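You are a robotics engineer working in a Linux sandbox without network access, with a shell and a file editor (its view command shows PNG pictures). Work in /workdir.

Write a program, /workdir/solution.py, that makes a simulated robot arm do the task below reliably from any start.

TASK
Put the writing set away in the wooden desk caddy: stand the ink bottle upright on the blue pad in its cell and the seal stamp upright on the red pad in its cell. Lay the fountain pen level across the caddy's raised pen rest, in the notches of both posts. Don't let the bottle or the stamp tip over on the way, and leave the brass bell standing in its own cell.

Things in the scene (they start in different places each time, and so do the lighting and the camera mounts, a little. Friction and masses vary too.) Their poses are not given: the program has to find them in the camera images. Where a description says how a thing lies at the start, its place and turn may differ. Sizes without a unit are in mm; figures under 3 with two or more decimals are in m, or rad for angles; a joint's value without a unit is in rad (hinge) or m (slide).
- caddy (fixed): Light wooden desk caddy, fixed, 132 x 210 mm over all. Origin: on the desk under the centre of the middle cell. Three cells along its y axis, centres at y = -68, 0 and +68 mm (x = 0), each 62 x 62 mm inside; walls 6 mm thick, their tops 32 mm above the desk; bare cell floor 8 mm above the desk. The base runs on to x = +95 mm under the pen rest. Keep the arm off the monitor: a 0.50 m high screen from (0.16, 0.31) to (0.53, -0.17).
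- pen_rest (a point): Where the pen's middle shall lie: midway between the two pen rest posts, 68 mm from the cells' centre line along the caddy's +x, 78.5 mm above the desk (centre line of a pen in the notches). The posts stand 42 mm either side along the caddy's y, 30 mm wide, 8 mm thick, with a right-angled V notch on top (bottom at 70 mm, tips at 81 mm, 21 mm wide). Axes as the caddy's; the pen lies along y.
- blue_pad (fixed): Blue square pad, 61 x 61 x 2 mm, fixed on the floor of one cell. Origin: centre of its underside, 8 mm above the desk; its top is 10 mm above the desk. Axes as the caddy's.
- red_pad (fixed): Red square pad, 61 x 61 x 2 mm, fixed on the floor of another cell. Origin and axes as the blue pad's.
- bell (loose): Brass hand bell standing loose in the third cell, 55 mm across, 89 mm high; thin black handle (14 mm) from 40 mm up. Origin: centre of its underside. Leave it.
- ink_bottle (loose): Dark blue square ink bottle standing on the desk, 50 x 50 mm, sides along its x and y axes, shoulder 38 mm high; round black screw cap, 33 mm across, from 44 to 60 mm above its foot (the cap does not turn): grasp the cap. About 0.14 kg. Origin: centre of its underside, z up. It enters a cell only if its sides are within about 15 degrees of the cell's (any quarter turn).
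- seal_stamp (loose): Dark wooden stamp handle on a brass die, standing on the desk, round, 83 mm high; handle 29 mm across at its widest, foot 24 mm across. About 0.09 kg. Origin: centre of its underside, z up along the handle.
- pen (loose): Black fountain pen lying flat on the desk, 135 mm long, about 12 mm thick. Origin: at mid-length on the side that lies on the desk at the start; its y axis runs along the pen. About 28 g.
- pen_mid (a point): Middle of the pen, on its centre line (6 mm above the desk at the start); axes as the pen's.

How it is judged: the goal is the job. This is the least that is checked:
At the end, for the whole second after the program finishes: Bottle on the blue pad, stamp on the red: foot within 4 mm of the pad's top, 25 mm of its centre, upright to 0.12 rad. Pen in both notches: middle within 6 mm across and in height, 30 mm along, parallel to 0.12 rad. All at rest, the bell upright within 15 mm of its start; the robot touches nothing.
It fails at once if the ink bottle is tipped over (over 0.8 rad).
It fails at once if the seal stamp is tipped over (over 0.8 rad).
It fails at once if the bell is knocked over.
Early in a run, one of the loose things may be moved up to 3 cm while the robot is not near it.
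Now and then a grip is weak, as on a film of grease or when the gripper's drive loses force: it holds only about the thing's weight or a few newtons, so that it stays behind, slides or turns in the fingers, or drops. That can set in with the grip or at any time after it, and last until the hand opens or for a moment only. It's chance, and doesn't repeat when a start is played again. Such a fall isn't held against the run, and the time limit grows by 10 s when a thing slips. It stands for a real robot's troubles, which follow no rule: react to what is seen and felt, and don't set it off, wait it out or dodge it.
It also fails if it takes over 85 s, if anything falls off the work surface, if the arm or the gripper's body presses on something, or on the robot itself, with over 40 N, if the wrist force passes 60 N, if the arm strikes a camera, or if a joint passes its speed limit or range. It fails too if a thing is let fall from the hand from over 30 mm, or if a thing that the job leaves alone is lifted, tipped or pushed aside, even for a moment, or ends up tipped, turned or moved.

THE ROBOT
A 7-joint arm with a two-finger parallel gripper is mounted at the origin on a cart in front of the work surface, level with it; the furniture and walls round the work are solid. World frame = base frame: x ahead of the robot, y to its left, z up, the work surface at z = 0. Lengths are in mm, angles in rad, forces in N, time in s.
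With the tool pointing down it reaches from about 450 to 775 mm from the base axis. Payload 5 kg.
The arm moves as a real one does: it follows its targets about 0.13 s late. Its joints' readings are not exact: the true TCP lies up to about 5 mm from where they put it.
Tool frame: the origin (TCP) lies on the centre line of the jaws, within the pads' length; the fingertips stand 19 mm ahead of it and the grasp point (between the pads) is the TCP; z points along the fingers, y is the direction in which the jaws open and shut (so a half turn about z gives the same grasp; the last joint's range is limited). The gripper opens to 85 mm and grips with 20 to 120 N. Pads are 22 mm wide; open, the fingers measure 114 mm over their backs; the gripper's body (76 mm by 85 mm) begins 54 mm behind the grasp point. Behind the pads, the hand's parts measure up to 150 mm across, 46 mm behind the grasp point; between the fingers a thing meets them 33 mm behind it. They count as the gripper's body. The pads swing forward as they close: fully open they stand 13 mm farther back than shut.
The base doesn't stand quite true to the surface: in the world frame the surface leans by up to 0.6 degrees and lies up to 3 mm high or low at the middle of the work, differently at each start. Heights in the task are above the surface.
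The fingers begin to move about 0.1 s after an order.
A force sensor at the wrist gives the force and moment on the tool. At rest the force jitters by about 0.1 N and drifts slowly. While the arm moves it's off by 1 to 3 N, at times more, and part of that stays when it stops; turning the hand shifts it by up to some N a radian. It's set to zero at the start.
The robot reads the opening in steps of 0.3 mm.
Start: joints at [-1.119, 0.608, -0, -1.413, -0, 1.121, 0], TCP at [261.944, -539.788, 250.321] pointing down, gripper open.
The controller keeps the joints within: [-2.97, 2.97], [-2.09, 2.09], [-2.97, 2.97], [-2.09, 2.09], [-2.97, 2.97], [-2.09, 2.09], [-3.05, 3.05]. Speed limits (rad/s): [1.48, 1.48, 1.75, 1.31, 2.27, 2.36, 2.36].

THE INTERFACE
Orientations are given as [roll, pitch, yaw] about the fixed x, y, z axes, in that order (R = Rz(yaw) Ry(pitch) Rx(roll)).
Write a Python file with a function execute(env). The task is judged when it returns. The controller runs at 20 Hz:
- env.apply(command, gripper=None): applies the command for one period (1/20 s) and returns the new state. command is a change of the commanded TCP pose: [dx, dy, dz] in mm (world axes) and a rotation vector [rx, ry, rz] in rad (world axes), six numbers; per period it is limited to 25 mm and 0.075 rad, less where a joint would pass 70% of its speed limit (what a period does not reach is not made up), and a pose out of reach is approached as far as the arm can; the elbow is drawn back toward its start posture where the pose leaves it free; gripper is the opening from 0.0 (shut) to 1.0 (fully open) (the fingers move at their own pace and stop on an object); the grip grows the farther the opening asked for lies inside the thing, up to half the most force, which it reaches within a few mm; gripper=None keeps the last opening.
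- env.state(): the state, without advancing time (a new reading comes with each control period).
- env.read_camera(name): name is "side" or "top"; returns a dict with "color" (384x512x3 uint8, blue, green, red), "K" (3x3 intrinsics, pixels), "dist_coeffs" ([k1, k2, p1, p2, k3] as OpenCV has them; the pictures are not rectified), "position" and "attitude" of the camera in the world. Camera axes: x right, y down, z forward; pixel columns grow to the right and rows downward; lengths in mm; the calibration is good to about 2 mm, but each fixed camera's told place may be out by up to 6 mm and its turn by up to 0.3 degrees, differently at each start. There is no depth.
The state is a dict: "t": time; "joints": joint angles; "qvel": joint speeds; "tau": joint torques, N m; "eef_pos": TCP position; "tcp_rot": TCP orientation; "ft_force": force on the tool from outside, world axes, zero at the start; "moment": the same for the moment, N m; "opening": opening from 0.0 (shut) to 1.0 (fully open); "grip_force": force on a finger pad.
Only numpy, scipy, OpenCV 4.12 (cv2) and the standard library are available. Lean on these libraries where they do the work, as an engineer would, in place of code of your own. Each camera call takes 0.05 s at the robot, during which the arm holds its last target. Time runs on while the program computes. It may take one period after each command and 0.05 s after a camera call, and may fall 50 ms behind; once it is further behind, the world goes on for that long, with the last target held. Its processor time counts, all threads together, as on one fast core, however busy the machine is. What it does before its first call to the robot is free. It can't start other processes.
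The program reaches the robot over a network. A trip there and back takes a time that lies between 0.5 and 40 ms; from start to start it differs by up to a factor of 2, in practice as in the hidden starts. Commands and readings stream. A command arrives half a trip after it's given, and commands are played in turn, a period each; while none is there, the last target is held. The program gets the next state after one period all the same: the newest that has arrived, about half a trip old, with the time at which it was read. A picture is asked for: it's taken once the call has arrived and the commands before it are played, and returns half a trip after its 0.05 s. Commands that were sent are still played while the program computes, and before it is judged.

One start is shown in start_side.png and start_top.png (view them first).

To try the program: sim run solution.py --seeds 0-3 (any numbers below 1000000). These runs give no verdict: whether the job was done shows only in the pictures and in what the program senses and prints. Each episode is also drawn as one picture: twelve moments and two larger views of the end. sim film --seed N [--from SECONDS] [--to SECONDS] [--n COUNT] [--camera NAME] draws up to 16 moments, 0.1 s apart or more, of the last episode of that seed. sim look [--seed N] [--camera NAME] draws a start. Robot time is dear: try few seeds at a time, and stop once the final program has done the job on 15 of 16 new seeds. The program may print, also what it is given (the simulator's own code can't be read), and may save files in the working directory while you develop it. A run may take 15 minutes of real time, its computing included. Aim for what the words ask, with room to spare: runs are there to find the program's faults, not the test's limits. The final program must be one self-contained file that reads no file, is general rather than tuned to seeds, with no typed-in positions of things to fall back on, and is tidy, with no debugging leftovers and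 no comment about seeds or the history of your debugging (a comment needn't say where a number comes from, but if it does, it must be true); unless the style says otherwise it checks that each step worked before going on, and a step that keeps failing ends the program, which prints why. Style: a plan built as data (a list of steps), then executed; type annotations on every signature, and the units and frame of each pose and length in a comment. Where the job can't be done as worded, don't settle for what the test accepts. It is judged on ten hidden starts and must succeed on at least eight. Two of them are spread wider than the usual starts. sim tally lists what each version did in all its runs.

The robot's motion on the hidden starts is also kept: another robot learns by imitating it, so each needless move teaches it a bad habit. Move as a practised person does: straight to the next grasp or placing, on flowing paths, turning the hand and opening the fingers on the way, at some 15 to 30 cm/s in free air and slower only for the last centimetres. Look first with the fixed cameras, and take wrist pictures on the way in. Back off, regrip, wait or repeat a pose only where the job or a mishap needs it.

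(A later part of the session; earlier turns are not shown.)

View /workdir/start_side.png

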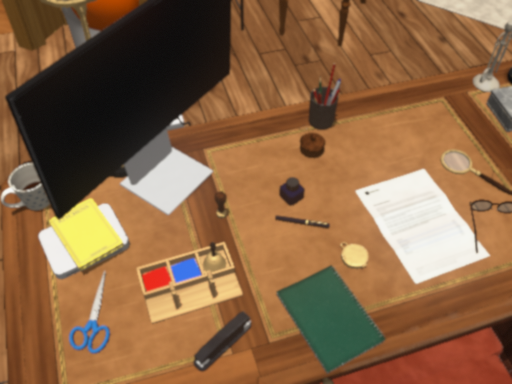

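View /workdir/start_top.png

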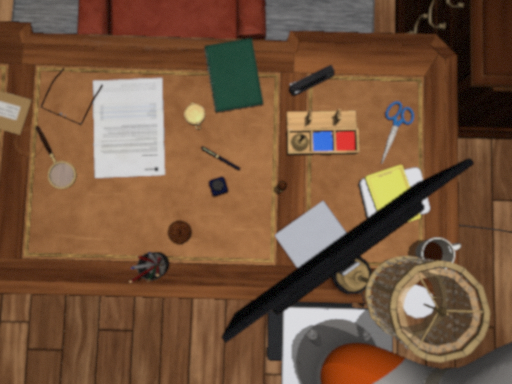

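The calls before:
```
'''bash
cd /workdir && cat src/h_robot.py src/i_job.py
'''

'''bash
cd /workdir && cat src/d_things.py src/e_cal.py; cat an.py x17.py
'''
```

```text
# ------------------------------------------------------------------------------------------------
# Moving
# ------------------------------------------------------------------------------------------------
FULL_OPENING = 85.0  # mm
TOUCH_FORCE = 5.0  # N, sudden change at the wrist
STIFFNESS = 27.0  # N/mm of the arm against the desk
GRAZE_TORQUE = 1.5  # N m, rise at the shoulder within two periods
SAFE_GAP, LEAST_GAP = 3.5, 2.0  # mm between arm and monitor, by the model: to feel the way from, and to keep


class Robot:
    """The arm and gripper.  Points are TCP points [mm], corrected for the errors of the joints' readings."""

    def __init__(self, env: Any) -> None:
        self.env = env
        self.states = [env.state()]
        self.calibration = Calibration()
        self.sent = np.array(self.states[-1]["eef_pos"], float)  # commanded point [mm], as the controller has it
        self.rot = Rotation.from_euler("xyz", self.states[-1]["tcp_rot"]).as_matrix()  # commanded
        self.jaws = FULL_OPENING  # mm, commanded
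        self.touch: tuple[Array, Array] | None = None  # the last: a point [mm] on its line of action, its force [N]

    def read(self, name: str) -> Any:
        """The newest reading of that name."""
        return self.states[-1][name]

    def opening(self) -> float:
        """The jaws' opening [mm]."""
        return self.read("opening") * FULL_OPENING

    def joints(self) -> Array:
        """The joints [rad], corrected."""
        return self.read("joints") + self.calibration.errors[Calibration.JOINTS]

    def correction(self) -> Array:
        """How far [mm] the TCP is from where the joints' readings put it."""
        return self.calibration.arm_rows(self.read("joints"), self.read("eef_pos")) @ self.calibration.errors

    def point(self) -> Array:
        """Where the TCP is [mm]."""
        return self.read("eef_pos") + self.correction()

    def target(self) -> Array:
        """Where the TCP has been sent [mm]."""
        return self.sent + self.correction()

    def step(self, point: Array | None = None, rot: Array | None = None) -> None:
        """Spend one period going to a TCP pose (`point` [mm], `rot`); by default, the pose last sent."""
        move = np.zeros(3) if point is None else point - self.target()
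        rot = self.rot if rot is None else rot
        spin = Rotation.from_matrix(rot @ self.rot.T).as_rotvec()
        self.states.append(self.env.apply(np.concatenate([move, spin]), self.jaws / FULL_OPENING))
        self.sent, self.rot = self.sent + move, rot

    def settle(self) -> None:
        """Let the arm come to rest, and take over any part of a move that the controller did not make."""
        for _ in range(12):
            self.step()
            if norm(self.read("eef_pos") - self.states[-2]["eef_pos"]) < 0.35:
                break
        rot = Rotation.from_euler("xyz", self.read("tcp_rot")).as_matrix()
        if norm(self.read("eef_pos") - self.sent) > 1.2 or Rotation.from_matrix(rot @ self.rot.T).magnitude() > 0.012:
            for _ in range(3):
                self.step()
            self.sent = np.array(self.read("eef_pos"), float)
            self.rot = Rotation.from_euler("xyz", self.read("tcp_rot")).as_matrix()

    def look(self) -> list[View]:
        """The top and side views."""
        return [View.of(camera, self.env.read_camera(camera)) for camera in Calibration.CAMERAS]

    def hiders(self) -> Array:
        """Balls (n, 4) [mm] that cover the arm and the hand."""
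        half = self.opening() / 2
        hand = [[0, 0, -75, 46]] + [[0, side * y, z, radius] for side in (-1, 1) for y, z, radius in (
            (half + 4, 8, 14), (half + 9, -12, 17), (half + 17, -35, 23), (50, -65, 24))]
        return np.vstack([np.column_stack([arm_balls(self.joints()), ARM_BALLS[:, 3] + 6]),
                          placed(np.array(hand), self.point(), self.rot)])

    def jump(self, name: str) -> Array:
        """The newest reading of that name less its recent level."""
        return self.read(name) - np.median([state[name] for state in self.states[-7:-1]], axis=0)

    def gap(self) -> float:
        """The gap [mm] that the arm will have to the monitor at the pose sent."""
        joints = follow(self.joints()[None], self.target()[None], self.rot[None], 0.1)
        return float(arm_gaps(joints, self.calibration.monitor_shift())[0][0])

    def timed(self, routes: Routes, legs: slice = slice(None)) -> tuple[Array, Array]:
        """One route, or some of its legs, as poses per period: x, y, z [mm] and progress (m, 4), and rotations
        (m, 3, 3).  Corners are rounded and the ends eased."""
        seconds = try_out(routes, self.joints()[None], np.zeros(3), CLUTTER, 0.0, 40.0).seconds[0][legs]
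        nodes = np.column_stack([routes.nodes[0], routes.progress[0]])[legs.start:][:len(seconds) + 1]
        times = np.concatenate([[0], np.cumsum(seconds + 1e-6)])
        ticks = np.arange(-0.2, times[-1] + 0.25, PERIOD)
        track = gaussian_filter1d(np.column_stack([np.interp(ticks, times, column) for column in nodes.T]),
                                  2.2, axis=0, mode="nearest", truncate=2.0)
        return track, routes.rots(track[:, 3:])[:, 0]

    def shift_by(self, move: Array) -> None:
        """Move the TCP straight by `move` [mm]."""
        start, count = self.target(), int(1.5 * norm(move) / FREE_SPEED / PERIOD) + 5
        for share in np.arange(1, count + 1) / count:
            self.step(start + move * share ** 2 * (3 - 2 * share))

    def move_jaws(self, jaws: float, width: float, on_desk: bool) -> None:
        """Open or close the jaws to `jaws` [mm] about a thing `width` mm wide.  The pads swing as they move, so
        `on_desk` the hand follows to keep the fingertips just off the desk."""
        start = max(self.jaws, width)
        tips = self.target() + (0.5 - fingertip_drop(self.rot, start)) * UP
        for opening in np.linspace(start, jaws, int(abs(jaws - start) / 4.5) + 2)[1:]:
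            self.jaws = opening
            self.step(tips + fingertip_drop(self.rot, max(opening, width)) * UP if on_desk else None)

    def column(self, goal: Array) -> tuple[Array, Array]:
        """A timed route, as from `timed`, straight down to `goal` [mm]."""
        return np.column_stack([goal + np.outer([COLUMN_SPEED * PERIOD, 0], UP), np.ones(2)]), np.array([self.rot] * 2)

    def fly(self, track: Array, rots: Array, jaws: float | None = None,
            watch: Callable[[], None] | None = None) -> None:
        """Play a timed route.  The jaws go to `jaws` [mm] once the hand is clear; `watch` is called each period."""
        for pose, rot in zip(track, rots):
            if jaws is not None and pose[3] > 0.03:
                self.jaws = jaws
            self.step(pose[:3], rot)
            if watch:
                watch()

    def land(self, track: Array, rots: Array, goal: Array, creep: float, beyond: float, early: float = 0.0,
             jaws: float | None = None, watch: Callable[[], None] | None = None) -> str:
        """Play a timed route whose last part leads straight down toward `goal` [mm], feeling the way over the last
        `creep` mm, and go up to `beyond` mm farther.  Returns why it stopped: "touched" with the hand or its load,
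        "grazed" the monitor, "cramped" by the monitor less than `early` mm above the goal, or "arrived"."""
        down = int(np.argmax(track[:, 3] > 0.9995))
        self.fly(track[:down], rots[:down], jaws, watch)
        self.jaws = jaws or self.jaws
        heights = track[down:, 2] - goal[2]
        speeds = np.maximum(-np.gradient(heights) / PERIOD, CREEP_SPEED)  # mm/s
        offset, last_gap, steady = self.target() - goal, np.inf, 0
        while offset[2] > -beyond + 1e-6:
            gap, height = self.gap(), offset[2]
            if gap < min(LEAST_GAP, last_gap) and height < early:
                return "cramped"
            speed = min(np.interp(-height, -heights, speeds),
                        TOUCH_SPEED if beyond and height < 2.5 else CREEP_SPEED + 8 * max(height - creep, 0),
                        TOUCH_SPEED + 10 * max(gap - SAFE_GAP, 0))
            last_gap, steady = gap, steady + 1 if speed <= CREEP_SPEED else 0
            offset = np.append(0.5 * offset[:2], max(height - speed * PERIOD, -beyond))
            self.step(goal + offset, rots[-1])
            if watch:
                watch()
            if outcome := self.feel(steady > 5 and gap < SAFE_GAP + 1):
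                return outcome
        for _ in range(3 if beyond else 0):
            self.step()
            if outcome := self.feel(False):
                return outcome
        return "arrived"

    def feel(self, near_monitor: bool) -> str | None:
        """Stop a descent at once if the hand has "touched" something or the arm has "grazed" the monitor."""
        force, moment, point = self.jump("ft_force"), self.jump("moment"), self.point()
        if force[2] > TOUCH_FORCE or norm(force) > 2 * TOUCH_FORCE:
            self.touch = (point - FLANGE_TO_TCP * self.rot[:, 2] + 1000 * np.cross(force, moment) / (force @ force),
                          force)
            self.step(point + 2.0 * UP)
            self.step(point + force[2] / STIFFNESS * UP)
            return "touched"
        before, last = np.diff([state["tau"][1] for state in self.states[-3:]])
        growing = before + last > GRAZE_TORQUE and last > before - 0.15  # after braking, it dies down instead
        if near_monitor and growing and force[2] < 1.0:
            self.touch = None
            self.calibration.monitor_rise += float(arm_gaps(self.joints(), self.calibration.monitor_shift())[0]) + 1
            self.step(point + 2.5 * UP)
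            return "grazed"
        return None


# ------------------------------------------------------------------------------------------------
# The job
# ------------------------------------------------------------------------------------------------
ATTEMPTS = 7  # failures per thing that end the program
SQUEEZE = 8.0  # mm by which the jaws are sent inside a thing
FIRM_GRIP = 52.0  # N on a pad; a sound grip reads about 59
LOOK_HEIGHT = 150.0  # mm: TCP height at which the side camera sees the desk under the hand


class WeakGrip(StepFailed):
    """The grip is too weak to lift the thing by."""


class Blocked(StepFailed):
    """The thing met something on its way down."""


class Hopeless(StepFailed):
    """Trying again would not help."""


@dataclass(frozen=True)
class Step:
    """One step of the plan.  The action may return steps that have to follow it at once."""
    action: Callable[[Job, Kind], list[Step] | None]
    kind: Kind


class Job:
    """The actions of the job.  Each raises StepFailed if it did not work."""

    def __init__(self, env: Any) -> None:
        self.robot = Robot(env)
        self.scene = Scene(self.robot.look())
        self.robot.calibration = self.scene.calibration
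        self.confirmed: set[str] = set()  # things seen at rest since the arm set out
        self.transfer: Transfer | None = None
        self.fetch_cost = 18.0  # of the second transfer that a fetch makes necessary

    def observe(self, kinds: tuple[Kind, ...] = ()) -> tuple[list[View], dict[str, float | None]]:
        """With the arm at rest: refine the calibration and see how far [mm] the given things have moved."""
        views = self.robot.look()
        for view in views:
            self.scene.calibration.sight_dome(view, self.robot.read("joints"))
        moves = {kind.name: self.scene.track(kind, views, self.robot.hiders(), 0.15 * (kind.name in self.confirmed))
                 for kind in kinds}
        self.confirmed |= {name for name, move in moves.items() if move is not None}
        return views, moves

    def waiting(self, but: Kind | None = None) -> tuple[Kind, ...]:
        """The things still on the desk."""
        return tuple(kind for kind in KINDS if kind.name not in self.scene.stowed and kind is not but)

    def pick_point(self) -> Array:
        """The TCP point [mm] for picking up."""
        way = self.transfer
        return self.scene.lifted(self.scene.pose(way.kind)[0]) + way.pick_offset - way.pick_rot @ way.held

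    def put_point(self) -> Array:
        """The TCP point [mm] for putting down."""
        way = self.transfer
        return self.scene.lifted(self.scene.home(way.kind)[0]) + way.put_offset - way.put_rot @ way.held

    def chooser(self, menu: Menu) -> Chooser:
        """A search of that menu, from where the arm stands."""
        return Chooser(self.scene, menu, self.robot.target(), self.robot.rot, self.robot.joints(),
                       menu.kind.name not in self.confirmed)

    def choose(self, kind: Kind) -> None:
        """Choose how to grip the thing and carry it."""
        way = self.chooser(MENUS[kind.name](self.scene)).best()
        if kind is PEN and way.cost > self.fetch_cost + 8:
            fetch = self.chooser(fetch_menu(self.scene)).best()
            way = fetch if fetch.cost + self.fetch_cost < way.cost else way
        if min(way.gaps) < -5:  # mm; more than the model of the arm can be out
            raise Hopeless(f"the monitor leaves the arm no way to move the {kind.name}")
        self.transfer = way

    def adapt(self, kind: Kind) -> None:
        """The thing has moved: keep to the way chosen if that still leaves room."""
        old = self.transfer
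        if old.stows:
            self.transfer = self.chooser(MENUS[kind.name](self.scene)).adapted(old)
        if not old.stows or self.transfer.cost > old.cost + 3:
            self.choose(kind)

    def reach(self, kind: Kind) -> None:
        """Bring the open jaws round the thing.  If it has not been seen lately, look on the way down."""
        robot = self.robot
        heights = self.transfer.heights[:2]  # arch and rise [mm]
        for _ in range(2):
            way = self.transfer
            routes = reach_routes(robot.target()[None], robot.rot[None], self.pick_point()[None], way.pick_rot[None],
                                  self.scene.balls(), way.opening, *heights[:, None])
            if kind.name in self.confirmed:
                break
            robot.fly(*robot.timed(routes, slice(-2)), way.opening)
            robot.settle()
            moves = self.observe(self.waiting())[1]
            if moves[kind.name] is None:
                raise StepFailed(f"the {kind.name} is not where it was")
            heights = np.zeros(2)
            if moves[kind.name]:
                self.adapt(kind)
                heights = self.transfer.heights[:2]
        self.close_in(kind, *robot.timed(routes))

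    def close_in(self, kind: Kind, track: Array, rots: Array) -> None:
        """Play a timed route to the grasp.  For the pen it ends with the fingertips on the desk."""
        robot = self.robot
        creep, beyond = (4.0, 7.0) if kind is PEN else (0.0, 0.0)  # mm
        outcome = robot.land(track, rots, self.pick_point(), creep, beyond, jaws=self.transfer.opening)
        high = robot.target()[2] - self.pick_point()[2]  # mm
        if high > (8 if kind is not PEN else 6 if outcome == "touched" else 3):
            raise StepFailed(f"the arm {outcome} something {high:.0f} mm above the {kind.name}")
        if outcome == "touched" and kind is PEN:
            robot.step()
            tip = robot.sent - fingertip_drop(robot.rot, robot.opening()) * UP
            self.scene.calibration.touched_desk(robot.read("joints"), tip)

    def grip(self, kind: Kind) -> None:
        """Close the jaws and check that the thing is firmly between them."""
        robot, way, width = self.robot, self.transfer, HANDLING[kind.name].width
        robot.move_jaws(width - SQUEEZE, width, on_desk=kind is PEN)
        self.observe()
        robot.step()
        if not -0.7 * SQUEEZE < robot.opening() - width < (5 if way.stows else 20):
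            raise StepFailed(f"the jaws closed to {robot.opening():.0f} mm on the {kind.name}")
        if robot.read("grip_force") < FIRM_GRIP:
            raise WeakGrip(f"the grip on the {kind.name} is weak")
        spot = self.scene.lifted(self.scene.pose(kind)[0]) + way.pick_offset  # mm, world
        way.held = (spot - robot.point()) @ robot.rot * [1, 0, 1]

    def watch_load(self) -> None:
        """Fail as soon as the jaws close on nothing."""
        robot, kind = self.robot, self.transfer.kind
        if robot.read("grip_force") < FIRM_GRIP and robot.opening() < HANDLING[kind.name].width - 0.7 * SQUEEZE:
            raise StepFailed(f"the {kind.name} slipped from the jaws")

    def watch_grip(self) -> None:
        """As `watch_load`; fail too if the grip goes weak while the thing is still above where it stood."""
        self.watch_load()
        carried = norm((self.robot.target() - self.pick_point())[:2])  # mm
        if self.robot.read("grip_force") < FIRM_GRIP and carried < 8:
            raise WeakGrip(f"the grip on the {self.transfer.kind.name} went weak")

    def carry(self, kind: Kind) -> None:
        """Carry the thing over and lower it until it is felt to rest."""
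        robot, way = self.robot, self.transfer
        goal = self.put_point() + way.heights[3] * UP
        routes = carry_routes(robot.target()[None], robot.rot[None], goal[None], way.put_rot[None],
                              self.scene.balls(kind), kind, way.held[None], way.heights[2:3])
        self.lower(kind, *robot.timed(routes))

    def lower(self, kind: Kind, track: Array, rots: Array) -> None:
        """Play a timed route to where the thing is put down."""
        robot, handling = self.robot, HANDLING[kind.name]
        outcome = robot.land(track, rots, self.put_point(), handling.creep, 5.0, handling.drop, watch=self.watch_grip)
        high = robot.target()[2] - self.put_point()[2]  # mm
        if high > (handling.slack if outcome == "touched" else handling.drop + 7):
            raise Blocked(f"the {kind.name} stopped {high:.0f} mm above its rest")

    def sidestep(self, kind: Kind) -> None:
        """Lift the thing off what it has met, move it away from there and lower it again."""
        robot, way = self.robot, self.transfer
        if robot.touch:
            point, force = robot.touch
            foot = robot.point() + robot.rot @ way.held - HANDLING[kind.name].grip_height * UP  # mm, world
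            across = turn("z", self.scene.home(kind)[1])[:, 0]
            contact = point + force * (foot - point)[2] / max(force[2], 1.0)  # mm, world
            away = across * (across @ force) if kind is PEN else foot - contact
            away = away * [1, 1, 0] * 4.0 / max(norm(away), 1.0)  # mm
            way.put_offset = way.put_offset + away
            robot.shift_by(3 * UP + away)
        self.lower(kind, *robot.column(self.put_point()))

    def set_back(self, kind: Kind) -> None:
        """Lower the thing to where it stood and open the jaws for a new grip."""
        robot, way = self.robot, self.transfer
        goal = self.pick_point()
        robot.land(*robot.column(goal), goal, HANDLING[kind.name].creep / 2, 0.0, watch=self.watch_load)
        robot.move_jaws(way.opening, HANDLING[kind.name].width, on_desk=kind is PEN)
        self.close_in(kind, *robot.column(self.pick_point()))

    def release(self, kind: Kind) -> list[Step] | None:
        """Open the jaws, and meanwhile look at what is still to do."""
        robot, way, width = self.robot, self.transfer, HANDLING[kind.name].width
        robot.move_jaws(width + RELEASE, width, on_desk=not way.stows)
        self.observe(self.waiting(kind))
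        robot.step()
        if robot.opening() < width + RELEASE / 2:
            raise StepFailed(f"the jaws did not let go of the {kind.name}")
        if way.stows:
            self.scene.stow(kind)
            return None
        # A fetched pen lies square to the jaws, and has still to be put away.
        lie = robot.rot[:, 0] * [1, 1, 0] / norm(robot.rot[:2, 0])
        middle = robot.point() + robot.rot @ way.held - lie * (lie @ robot.rot @ way.pick_rot.T @ way.pick_offset)
        self.scene.assumed[kind.name] = (middle * [1, 1, 0], np.arctan2(-lie[0], lie[1]))
        self.confirmed.discard(kind.name)
        self.fetch_cost *= 3
        return steps(TRANSFER, kind)

    def lift_off(self, height: float) -> list[View]:
        """Draw the open hand up to at least `height` [mm], slanting as the pads do, and look."""
        robot = self.robot
        rise, slant = max(height - robot.target()[2], 20), UP - robot.rot[:, 1] * robot.rot[2, 1]
        robot.shift_by(rise * UP + min(rise, 50) * (slant / slant[2] - UP))
        robot.settle()
        return self.observe()[0]

    def find(self, kind: Kind) -> None:
        """Let go, lift the hand off, and find the thing wherever it is now."""
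        robot, scene = self.robot, self.scene
        robot.jaws = max(robot.jaws, HANDLING[kind.name].opening)
        over_home = norm((robot.target() - scene.home(kind)[0])[:2]) < 60  # mm
        views = self.lift_off(LOOK_HEIGHT + HANDLING[kind.name].grip_height / 2)
        for moved_aside in (False, True):
            if over_home and scene.at_home(kind, views, robot.hiders()):
                scene.stow(kind)
                return
            if scene.track(kind, views, robot.hiders()) is not None:
                self.confirmed.add(kind.name)
                return
            self.confirmed.discard(kind.name)
            if scene.search(kind, views, robot.hiders()):
                return
            if not moved_aside:
                robot.shift_by(OVER_THE_LAMP[-1] - robot.target())
                robot.settle()
                views = self.observe()[0]
        raise Hopeless(f"the {kind.name} is neither in its place nor to be found on the desk")

    def withdraw(self, _: Kind) -> list[Step] | None:
        """Lift the hand clear and see that each thing has stayed in its place; go back for one that has not."""
        views = self.lift_off(LOOK_HEIGHT)
        for kind in KINDS:
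            if self.scene.at_home(kind, views, self.robot.hiders()) is False:
                if self.scene.search(kind, views, self.robot.hiders()):
                    self.confirmed.discard(kind.name)
                    return steps((*TRANSFER, Job.withdraw), kind)
                print(f"The {kind.name} was put down in its place, but the cameras do not show it there.")
        return None


TRANSFER = (Job.choose, Job.reach, Job.grip, Job.carry, Job.release)
REMEDIES = {WeakGrip: (Job.set_back, Job.grip, Job.carry, Job.release),
            Blocked: (Job.sidestep, Job.release),
            StepFailed: (Job.find, *TRANSFER)}


def steps(actions: tuple[Callable[..., Any], ...], kind: Kind) -> list[Step]:
    """Those actions, for one thing."""
    return [Step(action, kind) for action in actions]


def build_plan() -> list[Step]:
    """The whole job.  The pen comes last: on its rest it would be in the hand's way to the cells."""
    return [step for kind in KINDS for step in steps(TRANSFER, kind)] + [Step(Job.withdraw, PEN)]


def run_plan(job: Job, plan: list[Step]) -> None:
    """Execute the steps.  When one fails, the rest of that thing's transfer gives way to a remedy."""
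    failures = {kind.name: 0 for kind in KINDS}
    while plan:
        step = plan.pop(0)
        if step.kind.name in job.scene.stowed and step.action in TRANSFER:
            continue
        try:
            plan = (step.action(job, step.kind) or []) + plan
        except StepFailed as failure:
            failures[step.kind.name] += 1
            if failures[step.kind.name] == ATTEMPTS or type(failure) not in REMEDIES:
                raise
            print(f"Trying again: {failure}.")
            plan = steps(REMEDIES[type(failure)], step.kind) + [
                later for later in plan if later.kind is not step.kind or later.action not in TRANSFER]


def execute(env: Any) -> None:
    """Do the job, or print why it could not be done."""
    try:
        run_plan(Job(env), build_plan())
    except StepFailed as failure:
        print(f"Giving up: {failure}.")
```

```text
# ------------------------------------------------------------------------------------------------
# The things
# ------------------------------------------------------------------------------------------------
NO_BALLS = np.zeros((0, 4))
RED, BLUE = (0.0, -1.5, 1.0), (1.0, 0.0, -0.8)  # tints
INK, BLACK, WALNUT = (0.8, 0.0, -1.0), (0.8, 0.0, -1.0), (0.0, -2.0, 0.8)
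CELL_PITCH, CELL_HALF, WALL_TOP, PAD_TOP = 68.0, 31.0, 32.0, 10.0  # mm
PEN_REST = np.array([68.0, 0.0, 78.5])  # mm, caddy frame: the pen's centre line in the notches
PEN_RADIUS = 6.0  # mm


@dataclass
class Kind:
    """What a loose thing looks like.  Lengths in mm, in the thing's frame (origin under its middle)."""
    name: str
    parts: list[Part]
    balls: Array  # (n, 4) centre and radius: the room it takes
    symmetry: float  # rad about z after which it looks the same; 0 for a round thing
    seen_at: float  # height of what the top camera sees of it


BOTTLE = Kind("ink bottle",
              [Part(np.vstack([block(25, 5, (0, 33)), block(20, 5, (38,))]), INK),
               Part(rings([(44, 16.5), (58.5, 16.5)]), INK)],
              np.array([[0, 0, 50, 18.0]] + [[x, y, 25, 15] for x in (-13, 13) for y in (-13, 13)]),
              np.pi / 2, 36.0)
STAMP = Kind("seal stamp",
             [Part(rings([(48, 9), (56, 12), (63, 14), (69, 14.5), (75, 13), (80, 9), (83, 3)]), WALNUT),
              Part(rings([(22, 7), (48, 8)]), WALNUT),
              Part(rings([(0, 12), (8, 12), (22, 8)]), None)],
             np.array([[0, 0, 68, 15.0], [0, 0, 48, 11], [0, 0, 30, 9], [0, 0, 10, 13]]), 0.0, 68.0)
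PEN = Kind("pen",
           [Part(rings([(-67.5, 3), (-62, 5.5), (0, 6), (62, 5.5), (67.5, 3)], 12)[:, [0, 2, 1]]
                 + PEN_RADIUS * UP, BLACK)],
           np.array([[0, y, PEN_RADIUS, 7.0] for y in np.linspace(-62, 62, 11)]), np.pi, PEN_RADIUS)


class DeskMap:
    """A picture redrawn as a map of the reachable desk, on the plane at `height` [mm]."""
    CORNER, CELL, SIZE = np.array([250.0, -220.0]), 3.0, (200, 290)  # mm world x, y; mm; rows (x), columns (y)

    def __init__(self, view: View, height: float) -> None:
        grid = np.stack(np.indices(self.SIZE), axis=-1) * self.CELL + self.CORNER
        self.points = np.dstack([grid, np.full(self.SIZE, height)])  # mm, world
        self.image = view.colours(view.project(self.points))

    def tinted(self, tint: tuple[float, float, float]) -> Array:
        """The map as one channel, weighted by `tint`."""
        return self.image @ np.float32(tint)

    def peaks(self, scores: Array, count: int) -> list[tuple[int, int]]:
        """The cells of the highest local maxima of `scores`."""
        rows, cols = np.nonzero(scores == cv2.dilate(scores, np.ones((13, 13), np.uint8)))
        return [(rows[i], cols[i]) for i in np.argsort(-scores[rows, cols])[:count]]


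def pad_parts(view: View, point: Array, yaw: float, cells: dict[str, float]) -> list[Part]:
    """What the cell walls leave of the pads for this camera; caddy at `point` [mm], `yaw` [rad];
    `cells` holds each pad's y [mm] in the caddy frame."""
    parts = []
    for name, tint in (("red", RED), ("blue", BLUE)):
        middle = np.array([0.0, cells[name], PAD_TOP])
        ray = (view.centre - point) @ turn("z", yaw) - middle
        hidden = -ray[:2] / ray[2] * (WALL_TOP - PAD_TOP)
        low, high = np.maximum(hidden - CELL_HALF, -30.5), np.minimum(hidden + CELL_HALF, 30.5)
        parts.append(Part(middle + [[x, y, 0] for x in (low[0], high[0]) for y in (low[1], high[1])], tint))
    return parts


def caddy_balls(bell_y: float) -> Array:
    """The room taken by the bell and the posts: (n, 4) centre and radius [mm], caddy frame."""
    bell = [[0, bell_y, z, 8.0] for z in (56, 67, 78, 90)] + [[0, bell_y, 26, 21]]
    posts = [[PEN_REST[0] + x, y, z, 6.0] for x in (-11, 11) for y in (-42, 42) for z in (60, 76)]
    return np.array(bell + posts)


def placed(balls: Array, point: Array, rot: Array) -> Array:
    """`balls` (n, 4) of a thing at pose (`point` [mm], `rot`), in the world."""
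    return np.column_stack([point + balls[:, :3] @ rot.T, balls[:, 3]])


def find_caddy(views: list[View]) -> tuple[list[Sighting], dict[str, float]]:
    """Sightings of the caddy's origin, and the y [mm, caddy frame] of the red, blue and bell cells.
    The first view is the top camera's."""
    desk = DeskMap(views[0], PAD_TOP + 5)
    spots = []
    for tint in (RED, BLUE):
        solid = cv2.blur(np.clip(desk.tinted(tint), 0, 80), (19, 19))
        spots.append([(solid[cell], desk.points[cell]) for cell in desk.peaks(solid, 3) if solid[cell] > 30])
    pairs = [(a + b, red, blue) for a, red in spots[0] for b, blue in spots[1]
             if min(abs(norm(red - blue) - n * CELL_PITCH) for n in (1, 2)) < 14]
    if not pairs:
        raise StepFailed("the caddy's red and blue pads are not to be seen")
    _, red, blue = max(pairs, key=lambda pair: pair[0])
    apart = CELL_PITCH * round(norm(red - blue) / CELL_PITCH)
    wood = np.array([[x, y, 8] for x in (45, 88) for y in range(-95, 96, 10)]
                    + [[x, y, WALL_TOP] for x in range(-30, 31, 6) for y in (-102, 102)], float)
    layouts = []
    for side in (-1, 1):
        along = side * (blue - red)
        yaw = np.arctan2(-along[0], along[1])
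        for red_y in (-CELL_PITCH, 0.0, CELL_PITCH):
            blue_y = red_y + side * apart
            if abs(blue_y) <= CELL_PITCH:
                point = ((red + blue) / 2 - turn("z", yaw)[:, 1] * (red_y + blue_y) / 2) * [1, 1, 0]
                green = views[0].colours(views[0].project(point + wood @ turn("z", yaw).T)[None])[..., 1]
                layouts.append((green.mean(), point, yaw, {"red": red_y, "blue": blue_y, "bell": -red_y - blue_y}))
    _, point, yaw, cells = max(layouts, key=lambda layout: layout[0])
    sightings = []
    for view in views:
        parts, rot = pad_parts(view, point, yaw, cells), turn("z", yaw)
        _, start = best_shift(view, parts, point, rot, NO_BALLS, 18.0)
        seen = fit_outline(view, parts, start, rot, placed(caddy_balls(cells["bell"]), start, rot), True)
        if seen and seen.support > 0.4:
            sightings.append(replace(seen, yaw=yaw + seen.yaw))
            point, yaw = seen.point, yaw + seen.yaw
    if not sightings:
        raise StepFailed("the caddy's pads do not fit the pictures")
    return sightings, cells


def look_near(view: View, kind: Kind, point: Array, yaws: list[float], balls: Array,
              radius: float) -> Sighting | None:
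    """Sight a thing within `radius` [mm] of `point` [mm], turned about as one of `yaws` [rad]."""
    tries = [(*best_shift(view, kind.parts, point, turn("z", yaw), balls, radius), yaw) for yaw in yaws]
    _, start, yaw = max(tries, key=lambda entry: entry[0])
    seen = fit_outline(view, kind.parts, start, turn("z", yaw), balls, kind.symmetry > 0)
    if seen is None or (kind is not STAMP and seen.bluer < 0.06):
        return None
    return replace(seen, yaw=yaw + seen.yaw)


def candidates(view: View, kind: Kind, count: int) -> list[tuple[Array, float]]:
    """Places [mm] and yaws [rad] on the desk where a view has a blob shaped like the thing."""
    desk = DeskMap(view, kind.seen_at)
    channel = desk.tinted(kind.parts[0].tint)
    ray = view.centre - desk.points.mean(axis=(0, 1))
    yaws = np.arange(0, max(kind.symmetry, 0.1), max(kind.symmetry / 16, 0.19))
    scores = []
    for yaw in yaws:
        mask = np.zeros((57, 57), np.uint8)
        for corners in (part.corners @ turn("z", yaw).T for part in kind.parts if part.tint):
            cast = (corners - np.outer(corners[:, 2] - kind.seen_at, ray / ray[2]))[:, 1::-1] / desk.CELL + 28
            cv2.fillConvexPoly(mask, cv2.convexHull(np.round(cast).astype(np.int32)), 1)
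        rim = cv2.dilate(mask, cv2.getStructuringElement(cv2.MORPH_ELLIPSE, (9, 9))) - mask
        inner, outer = np.float32(mask / mask.sum()), np.float32(rim / rim.sum())
        around = cv2.filter2D(channel, -1, outer)
        unrest = np.sqrt(np.maximum(cv2.filter2D(channel ** 2, -1, outer) - around ** 2, 0))
        scores.append((cv2.filter2D(channel, -1, inner) - around) / (unrest + 10))
    scores = np.array(scores)
    return [(desk.points[cell] * [1, 1, 0], yaws[scores[:, cell[0], cell[1]].argmax()])
            for cell in desk.peaks(scores.max(axis=0) * (norm(desk.points) < 830), count)]


# ------------------------------------------------------------------------------------------------
# Tying the cameras, the arm and the desk together
# ------------------------------------------------------------------------------------------------
# The orange dome on link 6, fitted to pictures of it, as egg-shaped rings about an axis that leans
# DOME_LEAN [rad] in the link's frame: height, slant, sag, middle, half length, half width, taper, bulge [mm].
DOME_RINGS = [
    (-1.7, -14.0, 3.7, 4.3, 76.1, 63.0, -9.5, 5.9), (27.0, 0.0, 0.0, -2.8, 60.4, 61.2, -7.2, 5.0),
    (44.5, 0.0, 0.0, -7.4, 53.8, 56.6, -1.6, 7.2), (59.8, 0.0, 0.0, -9.6, 43.1, 50.7, 0.2, 13.3),
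    (73.5, 0.0, 0.0, -11.4, 30.8, 44.1, 1.6, 12.1), (81.1, 0.0, 0.0, -13.1, 23.4, 35.9, 2.4, -2.1),
    (88.0, 0.0, 0.0, -13.8, 9.9, 17.1, 0.7, -0.4)]
DOME_LEAN, DOME_MIDDLE = 0.71, np.array([0.0, 25.0, -40.0])
# Balls that can hide the dome: centre and radius [mm] in the frames of links 5 and 6.
DOME_HIDERS = {4: np.array([[0, 0, 20, 70], [0, 0, 50, 66], [0, -30, 90, 48], [0, -55, 130, 38],
                            [0, -66, 170, 36], [0, -66, 215, 40]]),
               5: np.array([[0, 0, 0, 58], [0, 0, 50, 50], [0, -35, 0, 52], [0, 0, -25, 54]])}
MONITOR_SEEN_TOP = 495.5  # mm: height of the monitor's outline in the pictures
WORK_MIDDLE = np.array([550.0, 230.0])  # mm: where the desk's height is reckoned


def dome_parts() -> list[Part]:
    """The dome, about DOME_MIDDLE, in the axes of link 6."""
    angles = np.linspace(0, 2 * np.pi, 32, endpoint=False)
    s, c = np.sin(angles), np.cos(angles)
    corners = np.vstack([np.column_stack([c * (width + taper * s + bulge * s * s), middle + length * s,
                                          -height - slant * s - sag * s * s])
                         for height, slant, sag, middle, length, width, taper, bulge in DOME_RINGS])
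    return [Part(corners @ turn("x", DOME_LEAN).T - DOME_MIDDLE, (-1.6, 0.0, 1.0), longest_edge=12)]


def monitor_parts(origin: Array) -> list[Part]:
    """The top of the monitor and the housing behind it, about `origin` [mm] on its top edge, in world axes."""
    along = np.append(MONITOR[1] - MONITOR[0], 0)
    front = np.cross(UP, along) / norm(along)

    def slab(shares: tuple[float, float], depths: tuple[float, float]) -> Array:
        return np.array([np.append(MONITOR[0], z) + share * along + depth * front - origin
                         for share in shares for depth in depths for z in (origin[2] - 80, origin[2])])

    return [Part(slab((0, 1), (-MONITOR_HALF_THICKNESS, MONITOR_HALF_THICKNESS)), (-0.5, -0.5, -0.5)),
            Part(slab((0.16, 0.8), (-14, 30)) - 12 * UP, None)]


class Calibration:
    """Kalman estimate of what the told numbers get wrong: the place [mm] and turn [rad] of each camera,
    the joints' zeros [rad], and the desk's height [mm] and slopes."""
    CAMERAS, JOINTS, DESK = {"top": 0, "side": 6}, slice(12, 19), slice(19, 22)

    def __init__(self) -> None:
        self.errors = np.zeros(22)
        self.spread = np.diag(np.array(2 * ([2.5] * 3 + [0.002] * 3) + [0.0015] * 7 + [1.8, 0.005, 0.005]) ** 2)
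        self.monitor_rise = 0.0  # mm by which the monitor has been felt to stand higher than reckoned

    def update(self, rows: Array, measured: Array, noise: Array) -> bool:
        """Take in `measured` = `rows` @ errors + noise, unless it is far from what is known."""
        surprise = measured - rows @ self.errors
        inverse = np.linalg.inv(rows @ self.spread @ rows.T + noise)
        if surprise @ inverse @ surprise > 25:
            return False
        gain = self.spread @ rows.T @ inverse
        self.errors = self.errors + gain @ surprise
        self.spread = self.spread - gain @ rows @ self.spread
        return True

    def desk_rows(self, point: Array) -> Array:
        """Rows (3, 22): how a `point` [mm] fixed to the desk is shifted."""
        rows = np.zeros((3, 22))
        rows[:, self.DESK] = [[0, -point[2], 0], [0, 0, -point[2]], [1, *(point[:2] - WORK_MIDDLE)]]
        return rows

    def arm_rows(self, joints: Array, point: Array) -> Array:
        """Rows (3, 22): how a `point` [mm] on the wrist or hand is shifted."""
        origins, rots = link_frames(joints)
        rows = np.zeros((3, 22))
        rows[:, self.JOINTS][:, :6] = np.cross(joint_axes(rots), point - origins)[:6].T
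        return rows

    def seen_rows(self, camera: str, centre: Array, point: Array, shift: Array) -> Array:
        """Rows (2, 22): how a `point` [mm] with the rows `shift` seems to that camera to move in x and y."""
        first, ray, rows = self.CAMERAS[camera], point - centre, shift.copy()
        rows[:, first:first + 6] += np.hstack([np.eye(3), np.cross(np.eye(3), ray).T])
        return rows[:2] - np.outer(ray[:2] / ray[2], rows[2])

    def thing_rows(self, camera: str, centre: Array, point: Array) -> Array:
        """`seen_rows` for a thing whose origin is given by x, y and its height above the desk [mm]."""
        return self.seen_rows(camera, centre, point, self.desk_rows(point * [1, 1, 0]))

    def desk_height(self, point: Array) -> float:
        """World z [mm] of the desk under `point`."""
        return float(self.desk_rows(point)[2] @ self.errors)

    def apparent(self, view: View, point: Array) -> Array:
        """Where a thing at `point` (x, y, height above the desk [mm]) seems to be in a view."""
        return point + np.append(self.thing_rows(view.camera, view.centre, point) @ self.errors, 0)

    def locate(self, sightings: list[Sighting], symmetry: float) -> tuple[Array, float]:
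        """Origin (x, y, height above the desk [mm]) and yaw [rad] that agree best with the sightings."""
        first = sightings[0]
        poses = [[*(seen.point[:2] - self.thing_rows(seen.camera, seen.centre, seen.point) @ self.errors),
                  wrap(seen.yaw - first.yaw, symmetry or 2 * np.pi)] for seen in sightings]
        x, y, yaw = np.linalg.solve(sum(seen.weight for seen in sightings),
                                    sum(seen.weight @ pose for seen, pose in zip(sightings, poses)))
        return np.array([x, y, first.point[2]]), first.yaw + yaw

    def tie(self, sightings: list[Sighting]) -> None:
        """Both cameras saw the same thing."""
        if len(sightings) == 2:
            rows = [self.thing_rows(seen.camera, seen.centre, seen.point) for seen in sightings]
            self.update(rows[0] - rows[1], (sightings[0].point - sightings[1].point)[:2],
                        sum(np.linalg.inv(seen.weight)[:2, :2] for seen in sightings) + 0.3 * np.eye(2))

    def sight(self, view: View, parts: list[Part], point: Array, rot: Array, shift: Array, balls: Array,
              noise: float) -> None:
        """Look for something at the known pose (`point` [mm], `rot`), whose error has the rows `shift`."""
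        rows = self.seen_rows(view.camera, view.centre, point, shift)
        offset = np.append(rows @ self.errors, 0)
        balls = balls + np.append(offset, 0)
        radius = np.clip(3 * np.sqrt(np.trace(rows @ self.spread @ rows.T)), 3, 15) // 3 * 3
        _, start = best_shift(view, parts, point + offset, rot, balls, radius)
        seen = fit_outline(view, parts, start, rot, balls, False)
        if seen and seen.support > 0.45 and seen.visible > 0.15:
            self.update(rows, (seen.point - point)[:2], np.linalg.inv(seen.weight)[:2, :2] + noise ** 2 * np.eye(2))

    def sight_dome(self, view: View, joints: Array) -> None:
        """Learn from where the dome is seen while the arm stands at `joints` (as read)."""
        origins, rots = link_frames(joints)
        point = origins[5] + rots[5] @ DOME_MIDDLE
        hiders = np.vstack([placed(balls, origins[i], rots[i]) for i, balls in DOME_HIDERS.items()])
        self.sight(view, dome_parts(), point, rots[5], self.arm_rows(joints, point), hiders, 0.4)

    def sight_monitor(self, view: View) -> None:
        """Learn from where the monitor's top is seen."""
        point = np.append(0.3 * MONITOR[0] + 0.7 * MONITOR[1], MONITOR_SEEN_TOP)
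        self.sight(view, monitor_parts(point), point, np.eye(3), self.desk_rows(point), NO_BALLS, 1.0)

    def touched_desk(self, joints: Array, tip: Array) -> None:
        """The fingertip, at `tip` [mm] by the joints' readings, is on the desk."""
        self.update((self.desk_rows(tip) - self.arm_rows(joints, tip))[2:], tip[2:], np.array([[0.7 ** 2]]))

    def monitor_shift(self) -> Array:
        """How far [mm] the middle of the monitor's top edge is from its usual place."""
        return self.desk_rows(np.append(MONITOR.mean(axis=0), MONITOR_TOP)) @ self.errors + self.monitor_rise * UP


from lg import *
from solution import *
np.set_printoptions(precision=2,suppress=True,linewidth=200)
def calib(A,tmax):
    R=[r for r in A if r[0]=='c' and r[3]['t']<tmax]
    sc=Scene([View.of(r[1],r[2]) for r in R[:2]])
    for r in R[2:]: sc.calibration.sight_dome(View.of(r[1],r[2]),r[3]['joints'])
    return sc
def which(q,shift):
    c=arm_balls(q)-shift; al=(MONITOR[1]-MONITOR[0])/norm(MONITOR[1]-MONITOR[0]); f=c[:,:2]-MONITOR.mean(0)
    o=np.stack([np.abs(f@al)-303,np.abs(f@[-al[1],al[0]])-7,c[:,2]-502],-1); g=norm(np.maximum(o,0))-ARM_BALLS[:,3]; return g.argmin(),g.min()
if __name__=='__main__':
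  A=rd(sys.argv[1]); rng=[tuple(map(float,a.split('-'))) for a in sys.argv[2:]]
  sc=calib(A,rng[0][1]); sh=sc.calibration.monitor_shift(); print('shift',sh,'sd',np.sqrt(np.diag(sc.calibration.spread))[19:])
  for r in A:
    if r[0]=='l' and any(a<=r[3]['t']<=b for a,b in rng):
        s=r[3]; q=s['joints']+sc.calibration.errors[12:19]; R=Rotation.from_euler('xyz',s['tcp_rot']).as_matrix()
        print('%.2f'%s['t'],s['eef_pos'].round(),'lean %3.0f/%.2f'%(np.degrees(np.arctan2(-R[1,2],-R[0,2])),np.arccos(-R[2,2])),q,'ball %d gap %.1f'%which(q,sh),'tau',s['tau'][:4].round(1),'dz %.1f'%r[1][2])
from plantest import *
for k in (14,15,6,12,4):
  d=starts()[k]
  sc=Scene([View.of(c,d[c]) for c in ('top','side')]); sc.stow(BOTTLE); sc.stow(STAMP)
  p=sc.home(STAMP)[0]+[0,0,75]; R=hand_rot(2,0,.4); q=settled_joints(p[None],R[None])[0]
  m=fetch_menu(sc); T=Chooser(sc,m,p,R,q,False).best(); lo,hi=np.transpose(m.ranges)
  print(k,desc(T),lo+T.code[:-5]*(hi-lo),T.opening)
```

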